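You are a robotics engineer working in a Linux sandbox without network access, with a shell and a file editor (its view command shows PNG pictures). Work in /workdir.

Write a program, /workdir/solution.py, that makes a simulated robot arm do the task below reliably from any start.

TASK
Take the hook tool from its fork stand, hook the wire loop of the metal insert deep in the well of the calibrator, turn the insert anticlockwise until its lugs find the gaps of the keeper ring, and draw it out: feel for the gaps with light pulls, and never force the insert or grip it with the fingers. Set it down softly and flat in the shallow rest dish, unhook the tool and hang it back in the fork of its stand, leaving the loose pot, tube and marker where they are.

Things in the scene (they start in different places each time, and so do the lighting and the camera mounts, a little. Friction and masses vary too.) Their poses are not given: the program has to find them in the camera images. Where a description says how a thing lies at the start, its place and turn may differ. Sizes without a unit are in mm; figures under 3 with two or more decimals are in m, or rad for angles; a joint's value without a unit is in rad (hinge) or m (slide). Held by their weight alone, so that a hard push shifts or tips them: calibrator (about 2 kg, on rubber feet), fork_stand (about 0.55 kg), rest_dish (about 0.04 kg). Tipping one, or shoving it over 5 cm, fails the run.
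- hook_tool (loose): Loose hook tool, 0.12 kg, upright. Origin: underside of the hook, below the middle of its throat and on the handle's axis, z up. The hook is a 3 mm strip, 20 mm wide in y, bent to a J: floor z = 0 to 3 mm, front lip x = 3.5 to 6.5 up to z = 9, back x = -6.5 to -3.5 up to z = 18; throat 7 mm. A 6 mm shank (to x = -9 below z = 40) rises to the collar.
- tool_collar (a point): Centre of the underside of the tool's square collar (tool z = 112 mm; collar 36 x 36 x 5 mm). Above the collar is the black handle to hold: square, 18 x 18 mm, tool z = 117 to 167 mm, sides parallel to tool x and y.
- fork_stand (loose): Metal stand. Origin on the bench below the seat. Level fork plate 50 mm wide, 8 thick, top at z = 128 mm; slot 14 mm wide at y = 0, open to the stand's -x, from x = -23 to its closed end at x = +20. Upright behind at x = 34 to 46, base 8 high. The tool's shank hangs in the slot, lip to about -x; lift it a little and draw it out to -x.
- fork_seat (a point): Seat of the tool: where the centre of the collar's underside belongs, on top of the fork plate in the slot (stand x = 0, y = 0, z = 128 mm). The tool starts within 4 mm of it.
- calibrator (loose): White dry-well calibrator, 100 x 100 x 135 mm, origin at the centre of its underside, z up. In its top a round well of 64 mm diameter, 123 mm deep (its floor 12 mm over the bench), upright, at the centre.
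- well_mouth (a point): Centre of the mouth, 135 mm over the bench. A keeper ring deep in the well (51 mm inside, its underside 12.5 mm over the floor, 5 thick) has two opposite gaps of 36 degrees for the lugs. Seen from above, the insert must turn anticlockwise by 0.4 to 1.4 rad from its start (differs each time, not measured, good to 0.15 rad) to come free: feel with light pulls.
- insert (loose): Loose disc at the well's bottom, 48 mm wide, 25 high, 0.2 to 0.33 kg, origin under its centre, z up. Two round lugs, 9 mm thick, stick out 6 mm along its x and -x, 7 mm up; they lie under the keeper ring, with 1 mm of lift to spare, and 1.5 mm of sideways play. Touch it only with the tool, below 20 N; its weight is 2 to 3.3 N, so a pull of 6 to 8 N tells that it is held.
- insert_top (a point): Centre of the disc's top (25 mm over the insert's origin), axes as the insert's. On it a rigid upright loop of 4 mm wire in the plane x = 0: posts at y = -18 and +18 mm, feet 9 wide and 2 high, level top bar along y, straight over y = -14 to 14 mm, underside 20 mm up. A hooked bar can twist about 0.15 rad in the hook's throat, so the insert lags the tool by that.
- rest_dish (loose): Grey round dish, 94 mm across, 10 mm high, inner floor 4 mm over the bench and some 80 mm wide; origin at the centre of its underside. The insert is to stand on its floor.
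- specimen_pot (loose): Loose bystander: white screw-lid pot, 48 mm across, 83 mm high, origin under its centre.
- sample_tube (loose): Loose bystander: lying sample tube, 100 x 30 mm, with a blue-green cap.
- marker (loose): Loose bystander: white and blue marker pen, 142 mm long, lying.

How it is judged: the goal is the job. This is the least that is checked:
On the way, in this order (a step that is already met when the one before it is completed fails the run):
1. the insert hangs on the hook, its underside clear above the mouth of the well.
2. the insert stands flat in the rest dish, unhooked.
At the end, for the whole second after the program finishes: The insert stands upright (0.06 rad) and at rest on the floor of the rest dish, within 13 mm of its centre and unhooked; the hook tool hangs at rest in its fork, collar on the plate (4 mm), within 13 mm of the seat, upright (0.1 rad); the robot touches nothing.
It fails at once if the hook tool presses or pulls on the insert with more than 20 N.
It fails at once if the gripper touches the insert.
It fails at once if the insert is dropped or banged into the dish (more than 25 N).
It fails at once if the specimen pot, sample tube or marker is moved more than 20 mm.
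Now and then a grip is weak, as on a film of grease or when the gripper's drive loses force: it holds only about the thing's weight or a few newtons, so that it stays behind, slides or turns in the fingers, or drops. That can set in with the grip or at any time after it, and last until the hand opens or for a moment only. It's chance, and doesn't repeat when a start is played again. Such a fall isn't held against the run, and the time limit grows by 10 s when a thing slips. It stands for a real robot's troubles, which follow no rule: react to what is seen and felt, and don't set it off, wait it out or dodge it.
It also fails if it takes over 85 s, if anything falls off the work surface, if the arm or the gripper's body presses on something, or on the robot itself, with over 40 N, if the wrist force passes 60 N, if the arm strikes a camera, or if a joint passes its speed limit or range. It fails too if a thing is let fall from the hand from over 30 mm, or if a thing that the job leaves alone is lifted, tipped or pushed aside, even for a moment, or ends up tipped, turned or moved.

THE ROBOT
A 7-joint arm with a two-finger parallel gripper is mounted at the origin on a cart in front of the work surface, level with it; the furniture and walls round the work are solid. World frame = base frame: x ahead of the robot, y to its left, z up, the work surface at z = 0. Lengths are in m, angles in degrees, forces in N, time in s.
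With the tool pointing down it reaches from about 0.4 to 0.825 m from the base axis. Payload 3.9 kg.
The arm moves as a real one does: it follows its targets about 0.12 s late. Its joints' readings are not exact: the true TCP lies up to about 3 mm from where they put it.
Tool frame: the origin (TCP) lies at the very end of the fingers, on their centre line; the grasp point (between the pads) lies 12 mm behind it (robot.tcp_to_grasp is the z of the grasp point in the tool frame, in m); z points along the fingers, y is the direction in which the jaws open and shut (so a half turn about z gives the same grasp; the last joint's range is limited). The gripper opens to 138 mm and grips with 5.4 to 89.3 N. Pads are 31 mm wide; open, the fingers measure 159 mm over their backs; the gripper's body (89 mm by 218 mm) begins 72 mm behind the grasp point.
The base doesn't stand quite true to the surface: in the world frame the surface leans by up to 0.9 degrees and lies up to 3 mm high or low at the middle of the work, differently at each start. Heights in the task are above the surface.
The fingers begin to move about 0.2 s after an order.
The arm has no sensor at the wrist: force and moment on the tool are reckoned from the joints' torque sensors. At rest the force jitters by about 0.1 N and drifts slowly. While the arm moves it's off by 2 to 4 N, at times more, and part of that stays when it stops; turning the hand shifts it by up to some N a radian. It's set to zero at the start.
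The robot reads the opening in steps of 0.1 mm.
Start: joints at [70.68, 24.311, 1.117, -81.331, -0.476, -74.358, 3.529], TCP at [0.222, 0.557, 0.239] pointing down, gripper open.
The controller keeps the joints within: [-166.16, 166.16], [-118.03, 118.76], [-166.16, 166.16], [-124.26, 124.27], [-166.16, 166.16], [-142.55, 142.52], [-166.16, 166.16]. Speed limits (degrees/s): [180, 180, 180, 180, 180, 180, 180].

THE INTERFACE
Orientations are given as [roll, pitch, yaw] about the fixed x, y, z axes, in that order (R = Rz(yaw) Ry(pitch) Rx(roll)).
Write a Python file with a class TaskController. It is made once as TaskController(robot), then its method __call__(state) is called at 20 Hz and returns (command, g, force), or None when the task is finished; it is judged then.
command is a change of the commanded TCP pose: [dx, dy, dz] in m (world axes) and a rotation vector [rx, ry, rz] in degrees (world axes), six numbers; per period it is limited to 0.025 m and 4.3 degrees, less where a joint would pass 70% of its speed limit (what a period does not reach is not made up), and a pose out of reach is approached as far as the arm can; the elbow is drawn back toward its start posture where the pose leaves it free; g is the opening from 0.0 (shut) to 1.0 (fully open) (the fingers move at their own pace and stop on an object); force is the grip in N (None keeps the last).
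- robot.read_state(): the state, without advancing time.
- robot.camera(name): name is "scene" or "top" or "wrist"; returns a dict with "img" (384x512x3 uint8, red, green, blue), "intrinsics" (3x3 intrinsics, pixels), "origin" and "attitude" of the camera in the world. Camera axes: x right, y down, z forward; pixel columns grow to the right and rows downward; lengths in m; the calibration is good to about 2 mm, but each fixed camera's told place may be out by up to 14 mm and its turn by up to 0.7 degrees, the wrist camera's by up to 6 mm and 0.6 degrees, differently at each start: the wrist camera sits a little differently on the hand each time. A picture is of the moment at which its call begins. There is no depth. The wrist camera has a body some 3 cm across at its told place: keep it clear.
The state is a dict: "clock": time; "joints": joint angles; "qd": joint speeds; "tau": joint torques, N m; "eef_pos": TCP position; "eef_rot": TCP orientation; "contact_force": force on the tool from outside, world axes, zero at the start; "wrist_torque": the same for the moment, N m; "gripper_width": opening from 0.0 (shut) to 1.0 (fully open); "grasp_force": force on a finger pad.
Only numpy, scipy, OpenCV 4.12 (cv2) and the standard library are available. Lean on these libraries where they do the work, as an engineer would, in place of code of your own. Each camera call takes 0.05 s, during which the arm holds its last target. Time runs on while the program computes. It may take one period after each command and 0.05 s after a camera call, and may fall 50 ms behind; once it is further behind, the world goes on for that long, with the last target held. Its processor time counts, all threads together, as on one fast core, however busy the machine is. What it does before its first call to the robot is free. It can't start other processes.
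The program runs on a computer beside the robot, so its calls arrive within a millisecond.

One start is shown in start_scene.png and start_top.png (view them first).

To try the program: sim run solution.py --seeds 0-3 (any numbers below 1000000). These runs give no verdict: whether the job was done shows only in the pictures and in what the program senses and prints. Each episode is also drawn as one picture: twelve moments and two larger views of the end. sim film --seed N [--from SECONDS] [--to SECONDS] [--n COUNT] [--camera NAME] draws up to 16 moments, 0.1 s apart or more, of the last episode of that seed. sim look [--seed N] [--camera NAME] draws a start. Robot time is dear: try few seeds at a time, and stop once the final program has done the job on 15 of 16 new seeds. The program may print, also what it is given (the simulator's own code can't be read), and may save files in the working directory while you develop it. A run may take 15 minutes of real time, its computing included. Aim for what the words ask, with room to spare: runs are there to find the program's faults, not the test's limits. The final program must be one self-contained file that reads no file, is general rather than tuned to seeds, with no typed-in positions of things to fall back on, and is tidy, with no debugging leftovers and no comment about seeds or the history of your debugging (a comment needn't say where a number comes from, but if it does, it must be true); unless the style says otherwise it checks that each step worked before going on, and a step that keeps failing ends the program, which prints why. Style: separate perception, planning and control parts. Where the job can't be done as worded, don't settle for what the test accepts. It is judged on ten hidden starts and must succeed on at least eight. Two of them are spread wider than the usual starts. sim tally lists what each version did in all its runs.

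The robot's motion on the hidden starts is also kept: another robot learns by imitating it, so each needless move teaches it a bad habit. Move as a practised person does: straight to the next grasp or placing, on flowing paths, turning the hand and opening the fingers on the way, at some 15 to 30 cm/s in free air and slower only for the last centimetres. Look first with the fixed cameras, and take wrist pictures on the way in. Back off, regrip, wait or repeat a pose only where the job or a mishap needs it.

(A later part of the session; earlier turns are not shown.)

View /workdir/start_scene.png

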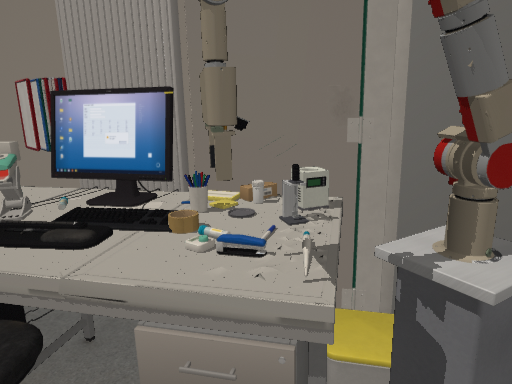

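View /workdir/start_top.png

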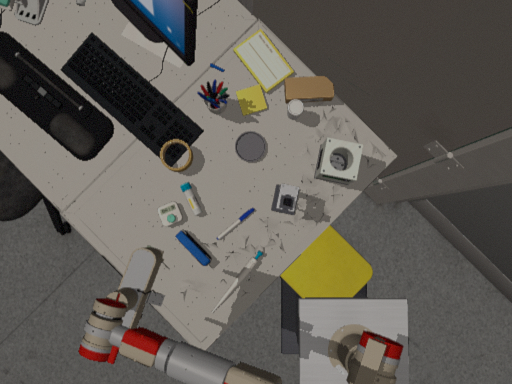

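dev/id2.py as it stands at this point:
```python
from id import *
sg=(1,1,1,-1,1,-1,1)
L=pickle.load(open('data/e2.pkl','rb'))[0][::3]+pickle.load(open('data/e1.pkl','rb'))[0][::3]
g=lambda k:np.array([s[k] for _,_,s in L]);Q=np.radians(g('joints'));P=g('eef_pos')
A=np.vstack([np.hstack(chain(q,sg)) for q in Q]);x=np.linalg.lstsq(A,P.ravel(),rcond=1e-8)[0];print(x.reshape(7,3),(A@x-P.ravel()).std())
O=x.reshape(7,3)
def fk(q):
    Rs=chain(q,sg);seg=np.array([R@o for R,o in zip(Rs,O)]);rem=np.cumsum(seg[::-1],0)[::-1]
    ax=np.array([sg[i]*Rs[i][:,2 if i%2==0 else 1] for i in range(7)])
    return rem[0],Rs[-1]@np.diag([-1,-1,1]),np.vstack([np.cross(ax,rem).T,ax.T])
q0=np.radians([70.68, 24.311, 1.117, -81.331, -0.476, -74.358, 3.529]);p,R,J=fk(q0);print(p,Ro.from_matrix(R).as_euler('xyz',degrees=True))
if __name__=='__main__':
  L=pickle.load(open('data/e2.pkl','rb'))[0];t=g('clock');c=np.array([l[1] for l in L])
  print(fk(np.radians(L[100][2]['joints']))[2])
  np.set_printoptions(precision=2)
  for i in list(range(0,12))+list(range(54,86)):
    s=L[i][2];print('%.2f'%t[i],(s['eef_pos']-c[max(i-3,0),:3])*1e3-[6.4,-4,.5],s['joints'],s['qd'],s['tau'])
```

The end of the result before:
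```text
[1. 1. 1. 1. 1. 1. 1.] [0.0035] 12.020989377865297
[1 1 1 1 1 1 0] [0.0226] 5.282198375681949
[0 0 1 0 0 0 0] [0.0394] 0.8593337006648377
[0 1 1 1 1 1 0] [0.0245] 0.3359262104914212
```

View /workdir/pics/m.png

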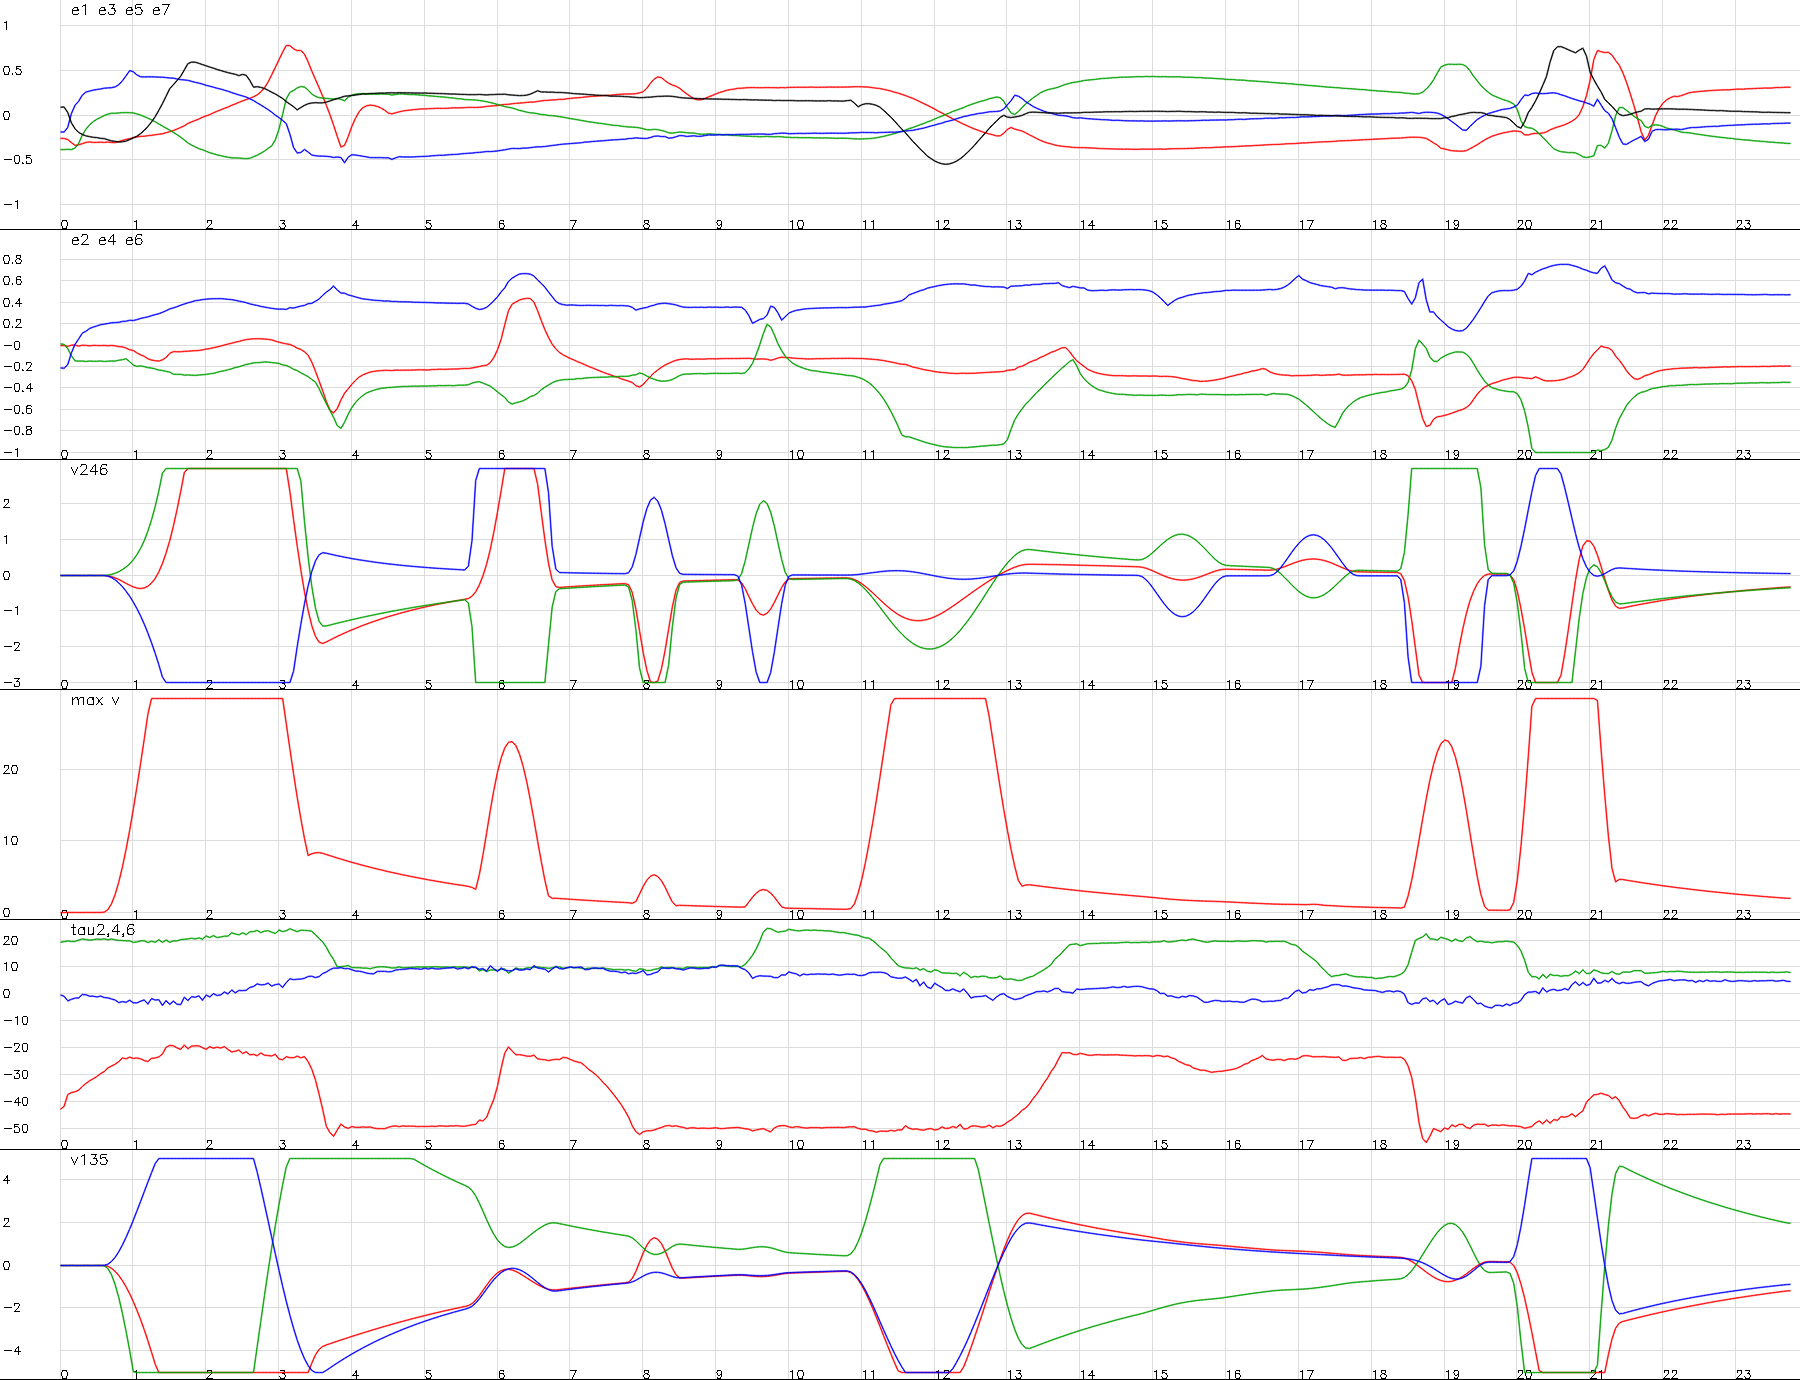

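```bash
cd /workdir; cat > dev/id4.py <<'E'
from id2 import *
L=pickle.load(open('data/e2.pkl','rb'))[0];g=lambda k:np.array([s[k] for _,_,s in L]);t=g('clock');c=np.array([l[1] for l in L]);Q=g('joints')
R0=Ro.from_euler('xyz',L[0][2]['eef_rot'],degrees=True);dR=(Ro.from_euler('xyz',[180,0,c[0,3]],degrees=True)*R0.inv()).as_matrix()
def ik(k):
    q=q0.copy();out=[];p,R,_=fk(q);R=dR@R
    for d in np.diff(c,axis=0,prepend=c[:1]):
        p=p+d[:3];R=rot(2,np.clip(np.radians(d[3]),-.075,.075))@R
        for n in range(3):
            pp,RR,J=fk(q);Ji=np.linalg.pinv(J)
            q=q+Ji@np.r_[p-pp,Ro.from_matrix(R@RR.T).as_rotvec()]+(n<1)*k*(np.eye(7)-Ji@J)@(np.array([0,1,1,1,1,1,0])*(q0-q))
        out.append(np.degrees(q))
    return np.array(out)
U=ik(.0245);Js=[fk(np.radians(q))[2] for q in Q];Pj=np.array([np.linalg.pinv(J)@J for J in Js])
def sim(x):
    d,tf,ti,gate=x[:4];b=np.r_[0,x[4:9],0];h=.005;tt=np.arange(0,t[-1]+h,h);u=np.array([np.interp(tt-d,t,U[:,i]) for i in range(7)]).T
    f=u[0].copy();q=Q[0].copy();I=np.zeros(7);out=[];F=[]
    for uu in u:
        v=(uu-f)/tf;f=f+v*h;I+=(f-q)*h/ti/(1+np.exp(min(50,np.abs(v).max()-gate)));q=np.clip(q,f+I-b,f+I+b);out.append(q);F.append(f)
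    return [np.array([np.interp(t,tt,np.array(o)[:,i]) for i in range(7)]).T for o in (out,F)]
pr=lambda E:np.einsum('nij,nj->ni',Pj,E)
r=least_squares(lambda x:pr(sim(x)[0]-Q)[:,1:6].ravel(),[.11,.04,.22,11,.25,.2,.25,.1,.1],diff_step=.02,max_nfev=10,loss='soft_l1',f_scale=.03,bounds=(.008,50));print(r.x,r.fun.std())
q,f=sim(r.x);A=pr(f-Q);B=pr(f-q)
plot(t,[('j%d'%(j+1),np.c_[A[:,j],B[:,j]],-.8,.8) for j in range(6)],H=190)
E
python3 dev/id4.py | tail -1
```

View /workdir/pics/m.png

```text
[ 0.1174  0.0499  0.2195 11.0008  0.2523  0.1999  0.2953  0.1002  0.0999] 0.05033669576750797
```

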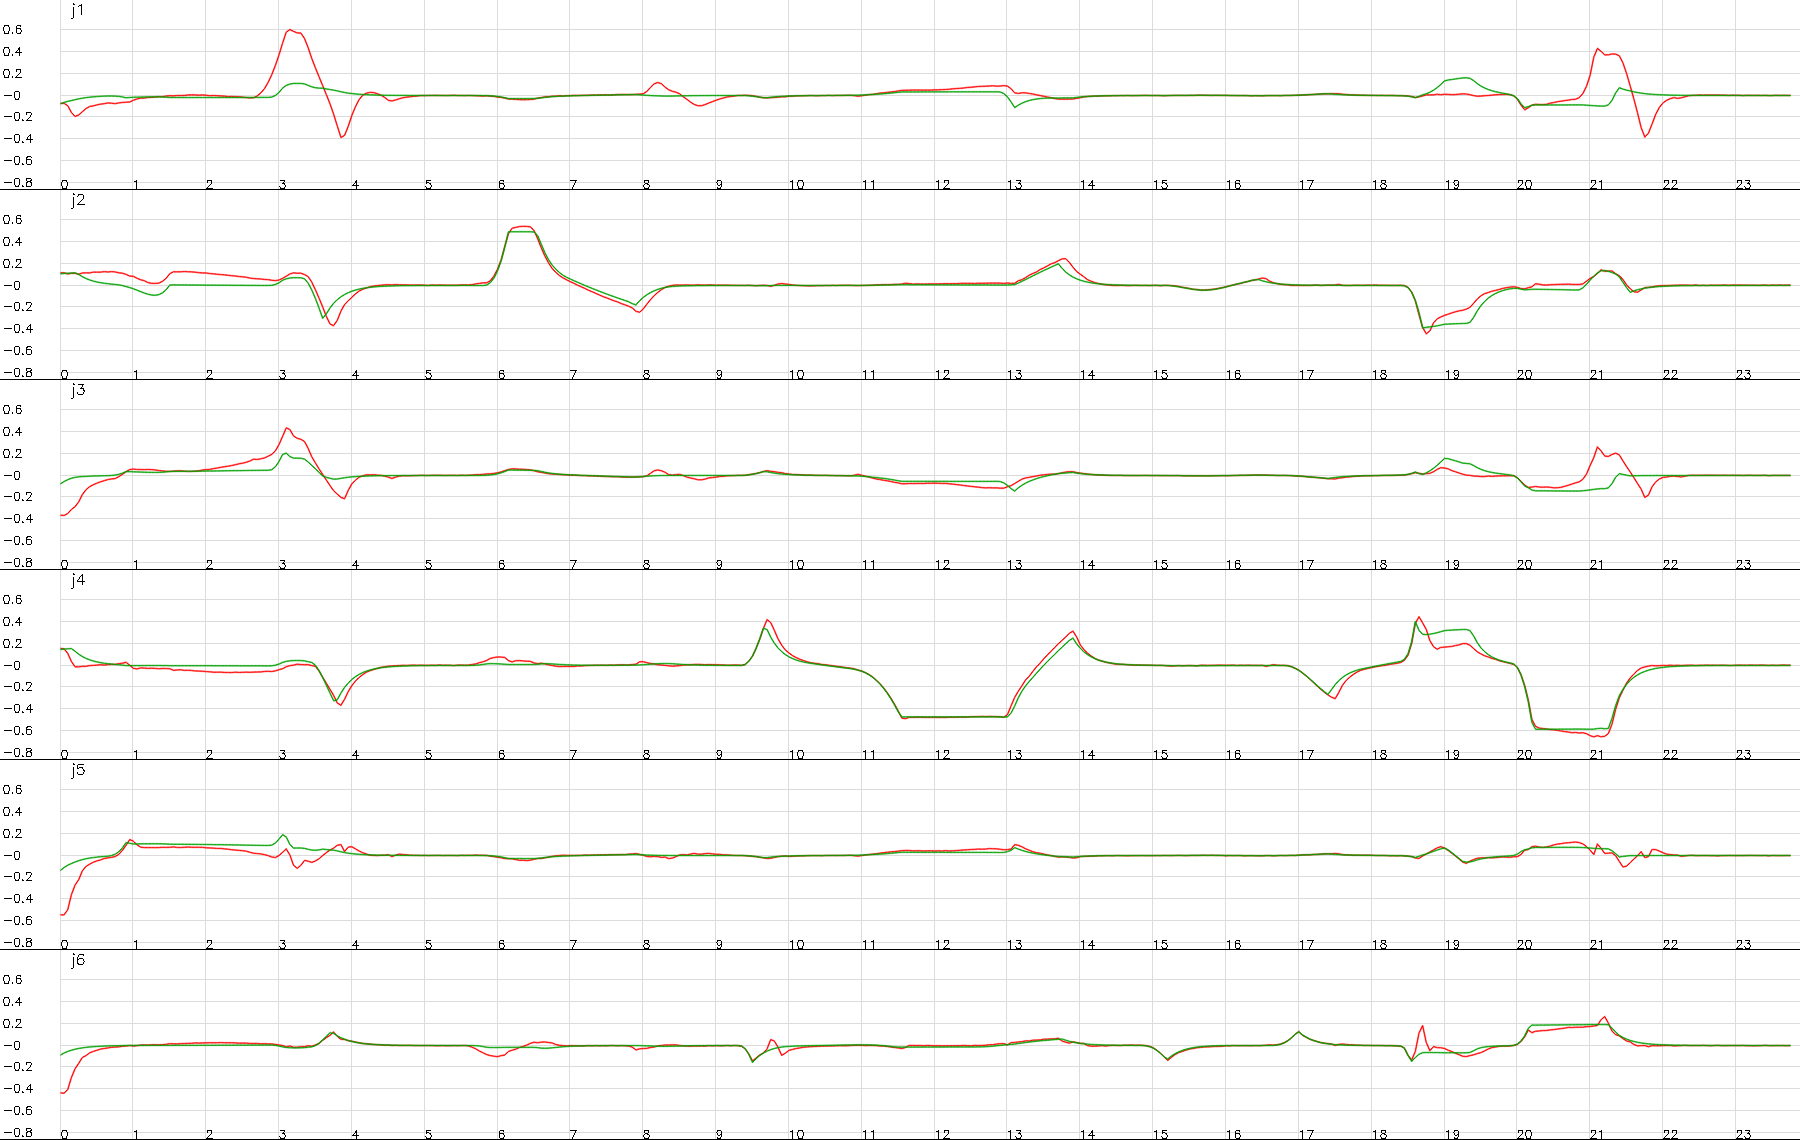

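```bash
cd /workdir; cat > dev/rect.py <<'E'
import pickle,cv2,numpy as np
from scipy.spatial.transform import Rotation as Ro
L,P=pickle.load(open('data/e1.pkl','rb'))
def rect(c,u,v,z,yaw,half=60):
    R=Ro.from_euler('xyz',c['attitude'],degrees=True).as_matrix();K=np.array(c['intrinsics']);o=np.array(c['origin']);d=R@np.linalg.solve(K,[u,v,1]);p=o+d*(z-o[2])/d[2];print(p)
    a=np.radians(yaw);s=half/300e3;ex=np.array([np.cos(a),np.sin(a),0])*s;ey=np.array([np.sin(a),-np.cos(a),0])*s
    H=K@R.T@np.c_[ex,ey,p-o-300*(ex+ey)]
    im=cv2.warpPerspective((255*(c['img']/255.)**.6).astype('uint8'),H,(600,600),flags=cv2.WARP_INVERSE_MAP|cv2.INTER_CUBIC)
    return im
t=[rect(P[3],256,85,.128,18),rect(P[3],256,85,.008,18),rect(P[4],238,175,.008,18),rect(P[6],236,108,.135,-20),rect(P[6],238,110,.037,-22,30),rect(P[11],252,180,.01,0)]
cv2.imwrite('pics/m.png',np.vstack([np.hstack(t[i*3:i*3+3]) for i in range(2)])[...,::-1])
E
python3 dev/rect.py
```

View /workdir/pics/m.png

```text
[0.50370246 0.2032146  0.128     ]
[0.50468395 0.1966214  0.008     ]
[0.50724569 0.20243535 0.008     ]
[0.62219241 0.12240372 0.135     ]
[0.6252432 0.1252957 0.037    ]
[0.55501116 0.38739124 0.01      ]
```

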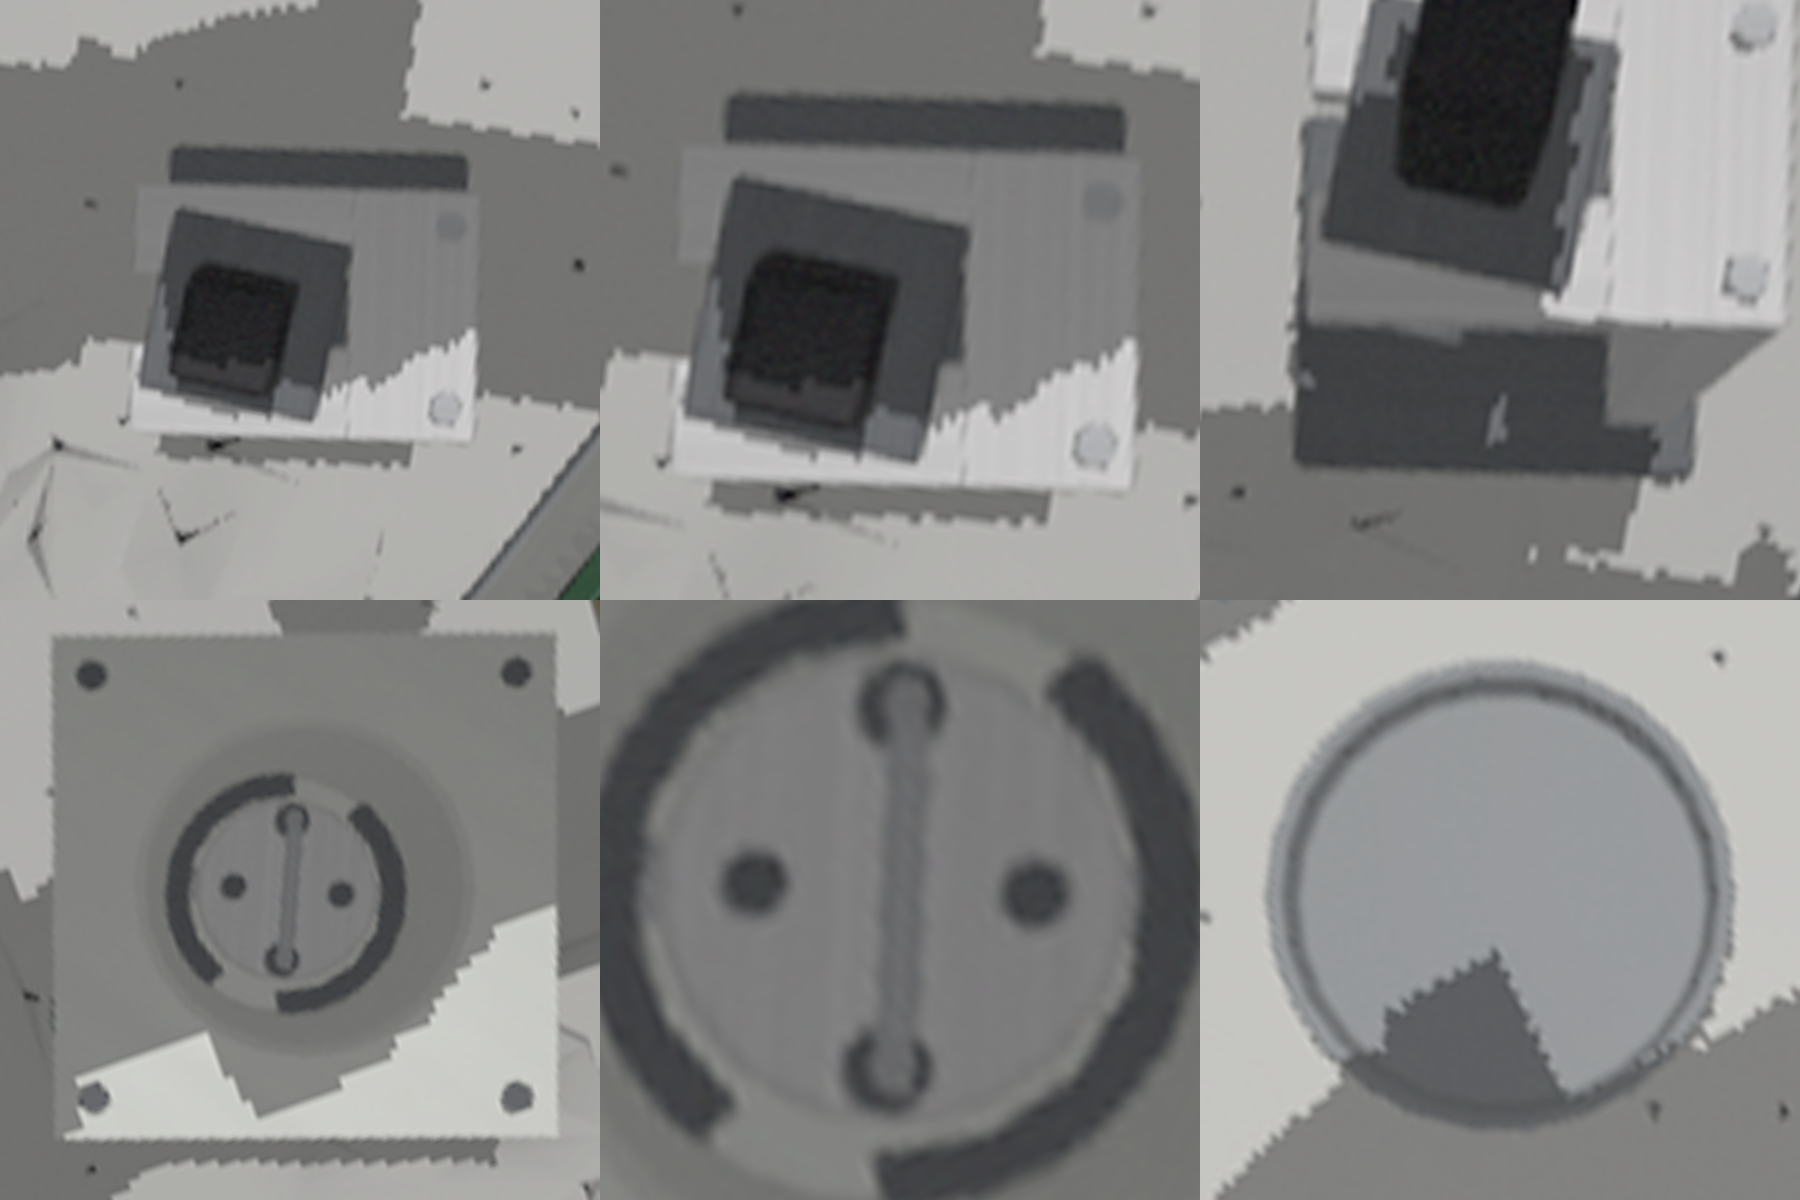

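```bash
cd /workdir; cat > dev/a_head.py <<'E'
"""Draw the insert out of a dry-well calibrator with the hook tool and set it in the rest dish.

Parts: perception (pictures to poses), planning (poses to hand goals), control (hand goals to
commands) and the job, which strings them together and checks each step.
Units are m, rad, s and N. A pose is [x, y, z, yaw]; the hand always points straight down.
"""
from collections import deque

import cv2
import numpy as np
from scipy.spatial.transform import Rotation

cv2.setNumThreads(1)

MM = 1e-3
DEG = np.pi / 180
PERIOD = 0.05
UP = np.array([0.0, 0.0, 1.0, 0.0])
TURN = np.array([0.0, 0.0, 0.0, 1.0])

# Heights over the bench.
FORK_TOP = 128 * MM
WELL_MOUTH = 135 * MM
WELL_FLOOR = 12 * MM
RING_TOP = 29.5 * MM
DISH_FLOOR = 4 * MM
# Heights on the tool and on the insert.
HOOK_FLOOR = 3 * MM
HOOK_LIP = 9 * MM
COLLAR = 112 * MM
DISC_TOP = 25 * MM
BAR_UNDERSIDE = 45 * MM

HANDLE_WIDTH = 18 * MM
FULL_OPENING = 138 * MM


class StepFailed(Exception):
    """A step cannot be completed; the message says why."""


def wrap(angle, period=2 * np.pi):
    return (angle + period / 2) % period - period / 2


def rot_z(angle):
    c, s = np.cos(angle), np.sin(angle)
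    return np.array([[c, -s, 0.0], [s, c, 0.0], [0.0, 0.0, 1.0]])


def rot_vec(vector):
    return cv2.Rodrigues(np.asarray(vector, float))[0]


def rot_rpy(degrees):
    return Rotation.from_euler("xyz", degrees, degrees=True).as_matrix()


E
cat > dev/b_perc.py <<'E'
# ======================================================================================
# Perception
# ======================================================================================
# An outline is an array [edge point, 3, 3] that holds for each point its position, the
# edge's direction and the direction to the edge's brighter side. Outlines are given in mm.

def line(start, end, bright, count):
    start, end = np.array(start, float), np.array(end, float)
    points = start + (end - start) * ((np.arange(count) + 0.5) / count)[:, None]
    along = (end - start) / np.linalg.norm(end - start)
    return np.stack(np.broadcast_arrays(points * MM, along, np.array(bright, float)), axis=1)


def arc(centre, radius, count, start=0.0, end=360.0, bright_outside=True):
    angle = (start + (end - start) * (np.arange(count) + 0.5) / count) * DEG
    out = np.c_[np.cos(angle), np.sin(angle), np.zeros(count)]
    return np.stack([(centre + radius * out) * MM, np.cross([0, 0, 1], out),
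                     out if bright_outside else -out], axis=1)


def repeated(times, *parts):
    """The parts, repeated at even turns about z."""
    return np.concatenate([part @ rot_z(2 * np.pi * k / times).T
                           for k in range(times) for part in parts])


def behind_box(outline, eye, low, high):
    """Which points of the outline a box (corners in mm) hides from the eye."""
    points = outline[:, 0]
    ray = eye - points + 1e-9
    a, b = (np.array(low) * MM - points) / ray, (np.array(high) * MM - points) / ray
    return np.maximum(np.minimum(a, b).max(axis=1), 0) < np.maximum(a, b).min(axis=1)


def faces_eye(outline, eye):
    return np.sum((eye - outline[:, 0]) * outline[:, 2], axis=1) > 0


def through_mouth(outline, eye, mouth_height):
    """The part of an outline in the well that is seen through the mouth."""
    points = outline[:, 0]
    share = (mouth_height - points[:, 2:]) / (eye[2] - points[:, 2:])
    return outline[np.linalg.norm((points + share * (eye - points))[:, :2], axis=1) < 30.5 * MM]


COLLAR_EDGES = repeated(4, line((18, -16, 117), (18, 16, 117), (1, 0, 0), 10))
HANDLE_FOOT = repeated(4, line((9, -7, 117), (9, 7, 117), (1, 0, 0), 6))
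HANDLE_TOP = repeated(4, line((9, -7, 166.5), (9, 7, 166.5), (1, 0, 0), 8))
PLATE_EDGES = np.concatenate([line((-22, 25, 128), (45, 25, 128), (0, -1, 0), 14),
                              line((-22, -25, 128), (45, -25, 128), (0, 1, 0), 14),
                              line((46, -24, 128), (46, 24, 128), (-1, 0, 0), 12),
                              line((-23, 9, 128), (-23, 24, 128), (1, 0, 0), 4),
                              line((-23, -9, 128), (-23, -24, 128), (1, 0, 0), 4)])
BASE_EDGES = np.concatenate([line((-25, 35, 7), (51, 35, 7), (0, 1, 0), 10),
                             line((-25, -35, 7), (51, -35, 7), (0, -1, 0), 10),
                             line((53, -33, 7), (53, 33, 7), (1, 0, 0), 9),
                             line((-27, -33, 7), (-27, 33, 7), (-1, 0, 0), 9)])
SCREWS = repeated(4, arc((42, 42, 135.3), 3, 12))
MOUTH_EDGE = arc((0, 0, 135), 32.5, 32)
CASE_EDGES = repeated(4, line((50, -46, 135), (50, 46, 135), (-1, 0, 0), 8))
RING_EDGE = repeated(2, arc((0, 0, 29.5), 32, 20, 24, 156))
GAP_ENDS = repeated(2, *[line((27.5, 0, 29.5), (31, 0, 29.5), (0, -side, 0), 4)
                         @ rot_z(side * 18 * DEG).T for side in (1, -1)])
INSERT_MARKS = repeated(2, arc((14, 0, 25), 3.2, 14), arc((0, 18, 26.5), 4.5, 5, -40, 40),
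                        arc((0, 18, 26.5), 4.5, 5, 140, 220))
DISC_EDGE = arc((0, 0, 25), 24, 32, bright_outside=False)
DISH_EDGE = arc((0, 0, 10), 47, 48)


def tool_outline(eye):
    hidden = behind_box(COLLAR_EDGES, eye, (-10.5, -10.5, 117), (10.5, 10.5, 168))
    return np.concatenate([COLLAR_EDGES[~hidden], HANDLE_FOOT[faces_eye(HANDLE_FOOT, eye)],
                           HANDLE_TOP[~faces_eye(HANDLE_TOP, eye)]])


def plate_outline(eye):
    return PLATE_EDGES[~behind_box(PLATE_EDGES, eye, (-13, -13, 133), (13, 13, 184))]


def loaded_stand_outline(eye):
    """The stand with the tool in its seat, for telling it from other things."""
    lift = np.array([0, 0, FORK_TOP - COLLAR])
    tool = tool_outline(eye - lift)
    tool[:, 0] += lift
    hidden = (behind_box(BASE_EDGES, eye, (-25, -27, 120), (48, 27, 128))
              | behind_box(BASE_EDGES, eye, (34, -25, 8), (46, 25, 128)))
    return np.concatenate([tool, plate_outline(eye)[::2], BASE_EDGES[~hidden]])


def calibrator_outline(eye):
    return np.concatenate([SCREWS[::2], MOUTH_EDGE, CASE_EDGES])


def dish_outline(eye):
    outline = DISH_EDGE.copy()
    outline[faces_eye(outline, eye), 0, 2] = 1 * MM
    return outline


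def pad_outline(opening, thick=3.0, root=-45.0, tip=0.0, half=15.5):
    """The black finger pads, in the hand's frame."""
    parts = []
    for side in (1, -1):
        face, back = side * opening / MM / 2, side * (opening / MM / 2 + thick)
        parts += [line((half, back, root + 3), (half, back, -3), (0, side, 0), 12),
                  line((-13, face, tip), (13, face, tip), (0, 0, 1), 12),
                  line((-half, face, -25), (-half, face, -2), (-1, 0, 0), 8),
                  line((-3, back, root), (13, back, root), (0, 0, -1), 12)]
    return np.concatenate(parts)


def grid(*axes):
    return np.stack(np.meshgrid(*axes, indexing="ij"), axis=-1).reshape(-1, len(axes))


def span(reach, step):
    return np.arange(-round(reach / step), round(reach / step) + 1) * step


class Picture:
    """A camera image with the camera's pose, and the hand's pose at that moment."""

    def __init__(self, shot, state):
        self.colour = shot["img"]
        self.grey = cv2.cvtColor(self.colour.astype(np.float32), cv2.COLOR_RGB2GRAY)
        self.intrinsics = np.array(shot["intrinsics"])
        self.told = np.array(shot["origin"]), rot_rpy(shot["attitude"])
        self.origin, self.axes = self.told
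        self.hand = np.array(state["eef_pos"]), rot_rpy(state["eef_rot"])
        self.opening = state["gripper_width"] * FULL_OPENING
        self.clear = np.zeros(self.grey.shape, np.uint8)
        self.clear[4:-4, 4:-4] = 1

    def correct(self, error):
        """Apply a shift and a turn, in camera axes, to the told pose."""
        origin, axes = self.told
        self.origin, self.axes = origin + axes @ error[:3], axes @ rot_vec(error[3:])

    def project(self, points):
        rays = (points - self.origin) @ (self.axes @ self.intrinsics.T)
        return rays[..., :2] / np.maximum(rays[..., 2:], 1e-3)

    def block(self, corners):
        """Leave out what lies behind a convex body."""
        cv2.fillConvexPoly(self.clear, cv2.convexHull(self.project(corners).round().astype(np.int32)), 0)

    def brightness(self, pixels):
        return cv2.remap(self.grey, pixels.astype(np.float32), None, cv2.INTER_LINEAR)

    def shows(self, pixels):
        return cv2.remap(self.clear, pixels.astype(np.float32), None, cv2.INTER_NEAREST) > 0

    def share_shown(self, points):
        return self.shows(self.project(points)[None]).mean()

    def contrast(self, outline, places, width):
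        """How well the outline, moved to each of the places, parts dark from bright: -1 to 1."""
        scores = []
        for chunk in np.array_split(places, 1 + len(places) // 2000):
            pixels = [self.project(chunk[:, None] + (outline[:, 0] + side * width * outline[:, 2]))
                      for side in (-1, 1)]
            dark, bright = map(self.brightness, pixels)
            step = np.tanh(8 * (bright - dark) / (bright + dark + 10))
            scores.append(np.mean(step * (self.shows(pixels[0]) & self.shows(pixels[1])), axis=1))
        return np.concatenate(scores)

    def search(self, outline_from, pose, reach, step, turns, width):
        """The best-matching pose on a grid round the given one, and its score."""
        places = pose[:3] + grid(span(reach, step), span(reach, step), [0.0])
        best = pose, -1.0
        for yaw in pose[3] + np.asarray(turns):
            axes = rot_z(yaw)
            outline = outline_from((self.origin - pose[:3]) @ axes) @ axes.T
            scores = self.contrast(outline, places, width)
            if scores.max() > best[1]:
                best = np.r_[places[scores.argmax()], yaw], scores.max()
        return best

    def find_edges(self, outline, reach):
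        """Look across each edge point, to reach pixels: (pixel found, normal, whether found)."""
        pixels = self.project(outline[:, 0])
        along, bright = (self.project(outline[:, 0] + MM * outline[:, k]) - pixels for k in (1, 2))
        normals = along[:, ::-1] * [1, -1] / np.linalg.norm(along, axis=1, keepdims=True)
        normals *= np.sign(np.sum(normals * bright, axis=1, keepdims=True))
        offsets = span(reach + 1.25, 0.25)
        profile = self.brightness(pixels[:, None] + offsets[:, None] * normals[:, None])
        rise = profile[:, 8:] - profile[:, :-8]
        strength = (rise / (profile[:, 8:] + profile[:, :-8] + 10))[:, 1:-1]
        offsets = offsets[5:-5]
        peak = (rise[:, 1:-1] >= rise[:, :-2]) & (rise[:, 1:-1] > rise[:, 2:]) & (strength > 0.04)
        merit = peak * np.sqrt(np.abs(strength)) * np.exp(-0.5 * (offsets / reach) ** 2)
        found = pixels + offsets[merit.argmax(axis=1), None] * normals
        return found, normals, peak.any(axis=1) & self.shows(found[None])[0]


def survey(top):
    """Rough poses of the stand, the calibrator and the dish in the top picture."""
    cells = grid(np.arange(0.0, 0.88, 4 * MM), np.arange(-0.88, 0.88, 4 * MM), [0.0])
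    cells = cells[np.abs(np.linalg.norm(cells, axis=1) - 0.6) < 0.28]

    def best_match(name, cue, outline_from, turns, least, plausible=lambda pose: True):
        scores, matches = top.contrast(cue, cells, 4 * MM), []
        for _ in range(8):
            place = cells[scores.argmax()]
            scores[np.linalg.norm(cells - place, axis=1) < 30 * MM] = -1
            matches.append(top.search(outline_from, np.r_[place, 0.0], 6 * MM, 2 * MM, turns, 3 * MM))
        matches = [match for match in matches if match[1] > least and plausible(match[0])]
        if not matches:
            raise StepFailed(f"the top camera does not show the {name}")
        LOG(name, np.round(sorted([m[1] for m in matches])[::-1][:2], 2))  #DEV
        return max(matches, key=lambda match: match[1])[0]

    def grey_rim(pose):
        u, v = top.project(pose[:3] + 0.93 * DISH_EDGE[:, 0]).round().astype(int).T
        rim = top.colour[v.clip(0, top.grey.shape[0] - 1), u.clip(0, top.grey.shape[1] - 1)]
        return np.median(cv2.cvtColor(rim[None], cv2.COLOR_RGB2HSV)[0, :, 1]) < 85

    return (best_match("fork stand", arc((0, 0, 133), 19, 16), loaded_stand_outline,
                       np.arange(-180, 180, 10) * DEG, 0.2),
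            best_match("calibrator", MOUTH_EDGE[::2], calibrator_outline,
                       np.arange(-45, 45, 4) * DEG, 0.2),
            best_match("rest dish", DISH_EDGE[::2], dish_outline, [0.0], 0.2, grey_rim))


E
cat > dev/t1.py <<'E'
import pickle,time
def LOG(*a): print(*a,end=' ')
exec(open('dev/a_head.py').read()+open('dev/b_perc.py').read())
np.set_printoptions(precision=3,suppress=True,linewidth=200)
d=pickle.load(open('data/start_0.36894.pkl','rb'));ref=Picture(d['top'],d['state'])
sift=cv2.SIFT_create(contrastThreshold=.015);k0,d0=sift.detectAndCompute(ref.colour,None);T=[];A=[]
for s in range(2,60):
    im=cv2.imread(f'looks/top_{s}.png')[...,::-1].copy();k,dd=sift.detectAndCompute(im,None)
    m=[a for a,b in cv2.BFMatcher().knnMatch(d0,dd,2) if a.distance<.7*b.distance]
    u0=np.array([k0[a.queryIdx].pt for a in m]);u=np.array([k[a.trainIdx].pt for a in m]);ok=(u0[:,1]<290)&(u0[:,0]<400)
    M,_=cv2.estimateAffinePartial2D(u0[ok],u[ok]);p=Picture(dict(d['top'],img=im,intrinsics=np.r_[M,[[0,0,1]]]@ref.intrinsics),d['state'])
    t=time.process_time();r=survey(p);A.append(r);print(s,'%.2fs'%(time.process_time()-t),np.round([r[0][3]/DEG,r[1][3]/DEG]),'wall',np.array([(.738-a[0]+a[1])/1.414 for a in r]))
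    v=cv2.resize(im[60:270,180:410],None,fx=1,fy=1)
    for a,f,c in zip(r,(plate_outline,calibrator_outline,dish_outline),[(255,0,0),(0,255,0),(0,0,255)]):
        for x in p.project(f(np.array([0,0,1.]))[:,0]@rot_z(a[3]).T+a[:3]): cv2.circle(v,(int(x[0]-179.5),int(x[1]-59.5)),0,c,-1)
    T.append(v)
A=np.array(A);print(A.min(0),A.max(0))
cv2.imwrite('pics/m.png',np.vstack([np.hstack(T[i*8:i*8+8]) for i in range(7)])[...,::-1])
E
OMP_NUM_THREADS=1 python3 dev/t1.py
```

View /workdir/pics/m.png

```text
fork stand [0.83 0.5 ] calibrator [0.87 0.33] rest dish [0.94 0.7 ] 2 0.46s [ 20. -21.] wall [0.306 0.163 0.395]
fork stand [0.87 0.5 ] calibrator [0.83 0.36] rest dish [0.92 0.57] 3 0.45s [-20.  19.] wall [0.225 0.3   0.098]
fork stand [0.87 0.5 ] calibrator [0.91 0.34] rest dish [0.95 0.54] 4 0.47s [ 20. -17.] wall [0.407 0.214 0.264]
fork stand [0.85 0.52] calibrator [0.83 0.35] rest dish [0.88 0.52] 5 0.48s [-10.   3.] wall [0.444 0.232 0.298]
fork stand [0.8 0.5] calibrator [0.7  0.37] rest dish [0.91 0.59] 6 0.46s [ 20. -17.] wall [0.518 0.308 0.123]
fork stand [0.81 0.47] calibrator [0.85 0.4 ] rest dish [0.89 0.67] 7 0.45s [ 0. -9.] wall [0.3   0.468 0.167]
fork stand [0.78 0.46] calibrator [0.7  0.35] rest dish [0.88 0.78] 8 0.45s [-20.  -5.] wall [0.41  0.218 0.345]
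fork stand [0.88 0.46] calibrator [0.76 0.35] rest dish [0.96 0.64] 9 0.46s [ 20. -13.] wall [0.383 0.264 0.364]
fork stand [0.84 0.49] calibrator [0.71 0.34] rest dish [0.85 0.5 ] 10 0.44s [-10.  11.] wall [0.42  0.204 0.344]
fork stand [0.85 0.51] calibrator [0.85 0.38] rest dish [0.91 0.87] 11 0.44s [-10.  11.] wall [0.457 0.122 0.339]
fork stand [0.8  0.45] calibrator [0.78 0.31] rest dish [0.87 0.64] 12 0.44s [-20. -13.] wall [0.455 0.311 0.126]
fork stand [0.82 0.49] calibrator [0.86 0.36] rest dish [0.89 0.52] 13 0.44s [ 10. -21.] wall [0.255 0.436 0.156]
fork stand [0.84 0.51] calibrator [0.75 0.34] rest dish [0.94 0.65] 14 0.44s [  0. -13.] wall [0.262 0.243 0.43 ]
fork stand [0.73 0.49] calibrator [0.84 0.29] rest dish [0.89 0.52] 15 0.43s [ 0. -9.] wall [0.376 0.482 0.225]
fork stand [0.68 0.47] calibrator [0.91 0.41] rest dish [0.89 0.56] 16 0.43s [-10.  15.] wall [0.447 0.276 0.272]
fork stand [0.76 0.38] calibrator [0.62 0.38] rest dish [0.86 0.65] 17 0.42s [-10. -17.] wall [0.255 0.276 0.41 ]
fork stand [0.81 0.56] calibrator [0.71 0.41] rest dish [0.93 0.74] 18 0.42s [10. -9.] wall [0.369 0.222 0.119]
fork stand [0.82 0.47] calibrator [0.81 0.31] rest dish [0.92 0.84] 19 0.41s [ 0. -5.] wall [0.322 0.119 0.321]
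fork stand [0.8  0.48] calibrator [0.86 0.33] rest dish [0.9 0.5] 20 0.41s [ 10. -17.] wall [0.454 0.233 0.375]
fork stand [0.77 0.41] calibrator [0.76 0.31] rest dish [0.91 0.71] 21 0.43s [-10. -17.] wall [0.369 0.129 0.471]
fork stand [0.82 0.46] calibrator [0.84 0.49] rest dish [0.86 0.55] 22 0.42s [10. -1.] wall [0.472 0.287 0.368]
fork stand [0.75 0.43] calibrator [0.81 0.35] rest dish [0.91 0.53] 23 0.41s [-10. -17.] wall [0.373 0.14  0.372]
fork stand [0.82 0.53] calibrator [0.76 0.33] rest dish [0.92 0.57] 24 0.42s [0. 7.] wall [0.327 0.11  0.373]
fork stand [0.87 0.46] calibrator [0.85 0.41] rest dish [0.73 0.49] 25 0.41s [  0. -17.] wall [0.455 0.211 0.362]
fork stand [0.83 0.49] calibrator [0.63 0.37] rest dish [0.91 0.76] 26 0.42s [-20.  -1.] wall [0.332 0.339 0.132]
fork stand [0.77 0.35] calibrator [0.9  0.34] rest dish [0.65 0.56] 27 0.42s [10. -5.] wall [0.382 0.18  0.426]
fork stand [0.85 0.4 ] calibrator [0.85 0.31] rest dish [0.85 0.67] 28 0.43s [0. 7.] wall [0.29  0.423 0.1  ]
fork stand [0.85 0.48] calibrator [0.8  0.41] rest dish [0.92 0.61] 29 0.42s [10. -9.] wall [0.416 0.291 0.412]
fork stand [0.87 0.49] calibrator [0.71 0.36] rest dish [0.94 0.7 ] 30 0.41s [-20. -21.] wall [0.405 0.291 0.437]
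fork stand [0.87 0.52] calibrator [0.84 0.34] rest dish [0.87 0.57] 31 0.42s [20. -9.] wall [0.26  0.461 0.107]
fork stand [0.78 0.41] calibrator [0.86 0.35] rest dish [0.93 0.55] 32 0.42s [0. 3.] wall [0.405 0.15  0.327]
fork stand [0.78 0.52] calibrator [0.77 0.35] rest dish [0.95 0.67] 33 0.43s [-10.  -1.] wall [0.412 0.231 0.143]
fork stand [0.79 0.48] calibrator [0.71 0.36] rest dish [0.89 0.68] 34 0.42s [ 0. -9.] wall [0.313 0.171 0.335]
fork stand [0.82 0.46] calibrator [0.73 0.39] rest dish [0.93 0.59] 35 0.42s [10. -9.] wall [0.403 0.185 0.375]
fork stand [0.69 0.43] calibrator [0.8  0.33] rest dish [0.9 0.6] 36 0.42s [20.  7.] wall [0.437 0.467 0.197]
fork stand [0.68 0.42] calibrator [0.82 0.3 ] rest dish [0.86 0.62] 37 0.42s [-20.  19.] wall [0.467 0.286 0.229]
fork stand [0.75 0.46] calibrator [0.67 0.31] rest dish [0.92 0.8 ] 38 0.42s [-10.  -5.] wall [0.421 0.337 0.187]
fork stand [0.87 0.53] calibrator [0.81 0.35] rest dish [0.91 0.71] 39 0.41s [-10.   7.] wall [0.317 0.4   0.105]
fork stand [0.78 0.43] calibrator [0.73 0.34] rest dish [0.95 0.7 ] 40 0.42s [-10.   3.] wall [0.443 0.187 0.379]
fork stand [0.81 0.5 ] calibrator [0.82 0.35] rest dish [0.93 0.53] 41 0.42s [ 0. -9.] wall [0.45  0.393 0.277]
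fork stand [0.76 0.41] calibrator [0.81 0.3 ] rest dish [0.89 0.74] 42 0.41s [-10. -17.] wall [0.38  0.158 0.382]
fork stand [0.82 0.47] calibrator [0.77 0.33] rest dish [0.86 0.44] 43 0.41s [20. 11.] wall [0.297 0.279 0.204]
fork stand [0.74 0.4 ] calibrator [0.72 0.36] rest dish [0.91 0.69] 44 0.42s [0. 7.] wall [0.396 0.431 0.252]
fork stand [0.82 0.52] calibrator [0.79 0.32] rest dish [0.88 0.67] 45 0.41s [-10.  15.] wall [0.438 0.113 0.245]
fork stand [0.83 0.49] calibrator [0.88 0.34] rest dish [0.92 0.5 ] 46 0.42s [10. 19.] wall [0.356 0.124 0.417]
fork stand [0.89 0.49] calibrator [0.89 0.35] rest dish [0.8  0.51] 47 0.40s [10. 11.] wall [0.484 0.165 0.274]
fork stand [0.86 0.48] calibrator [0.75 0.36] rest dish [0.87 0.67] 48 0.40s [-20.   3.] wall [0.467 0.325 0.123]
fork stand [0.81 0.51] calibrator [0.77 0.37] rest dish [0.9  0.55] 49 0.41s [-10. -17.] wall [0.491 0.274 0.13 ]
fork stand [0.86 0.49] calibrator [0.82 0.39] rest dish [0.93 0.72] 50 0.41s [10.  7.] wall [0.402 0.156 0.277]
fork stand [0.75 0.44] calibrator [0.85 0.3 ] rest dish [0.91 0.7 ] 51 0.41s [-20.   3.] wall [0.371 0.245 0.443]
fork stand [0.89 0.5 ] calibrator [0.9  0.32] rest dish [0.92 0.46] 52 0.41s [ 0. 19.] wall [0.369 0.248 0.266]
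fork stand [0.86 0.46] calibrator [0.84 0.43] rest dish [0.83 0.54] 53 0.41s [-10. -13.] wall [0.339 0.365 0.182]
fork stand [0.84 0.45] calibrator [0.84 0.42] rest dish [0.79 0.49] 54 0.42s [  0. -21.] wall [0.413 0.294 0.39 ]
fork stand [0.71 0.49] calibrator [0.71 0.37] rest dish [0.93 0.52] 55 0.42s [20. 15.] wall [0.478 0.327 0.199]
fork stand [0.73 0.43] calibrator [0.75 0.33] rest dish [0.87 0.75] 56 0.41s [20.  3.] wall [0.256 0.368 0.236]
fork stand [0.87 0.58] calibrator [0.69 0.36] rest dish [0.91 0.88] 57 0.40s [  0. -13.] wall [0.324 0.372 0.201]
fork stand [0.92 0.44] calibrator [0.9  0.38] rest dish [0.91 0.51] 58 0.41s [-10.   7.] wall [0.448 0.13  0.3  ]
fork stand [0.87 0.52] calibrator [0.78 0.32] rest dish [0.88 0.54] 59 0.41s [-20.  -9.] wall [0.264 0.438 0.158]
[[ 0.356  0.08   0.    -0.349]
 [ 0.446  0.014  0.    -0.367]
 [ 0.474 -0.012  0.     0.   ]] [[0.512 0.362 0.    0.349]
 [0.66  0.402 0.    0.332]
 [0.666 0.422 0.    0.   ]]
```

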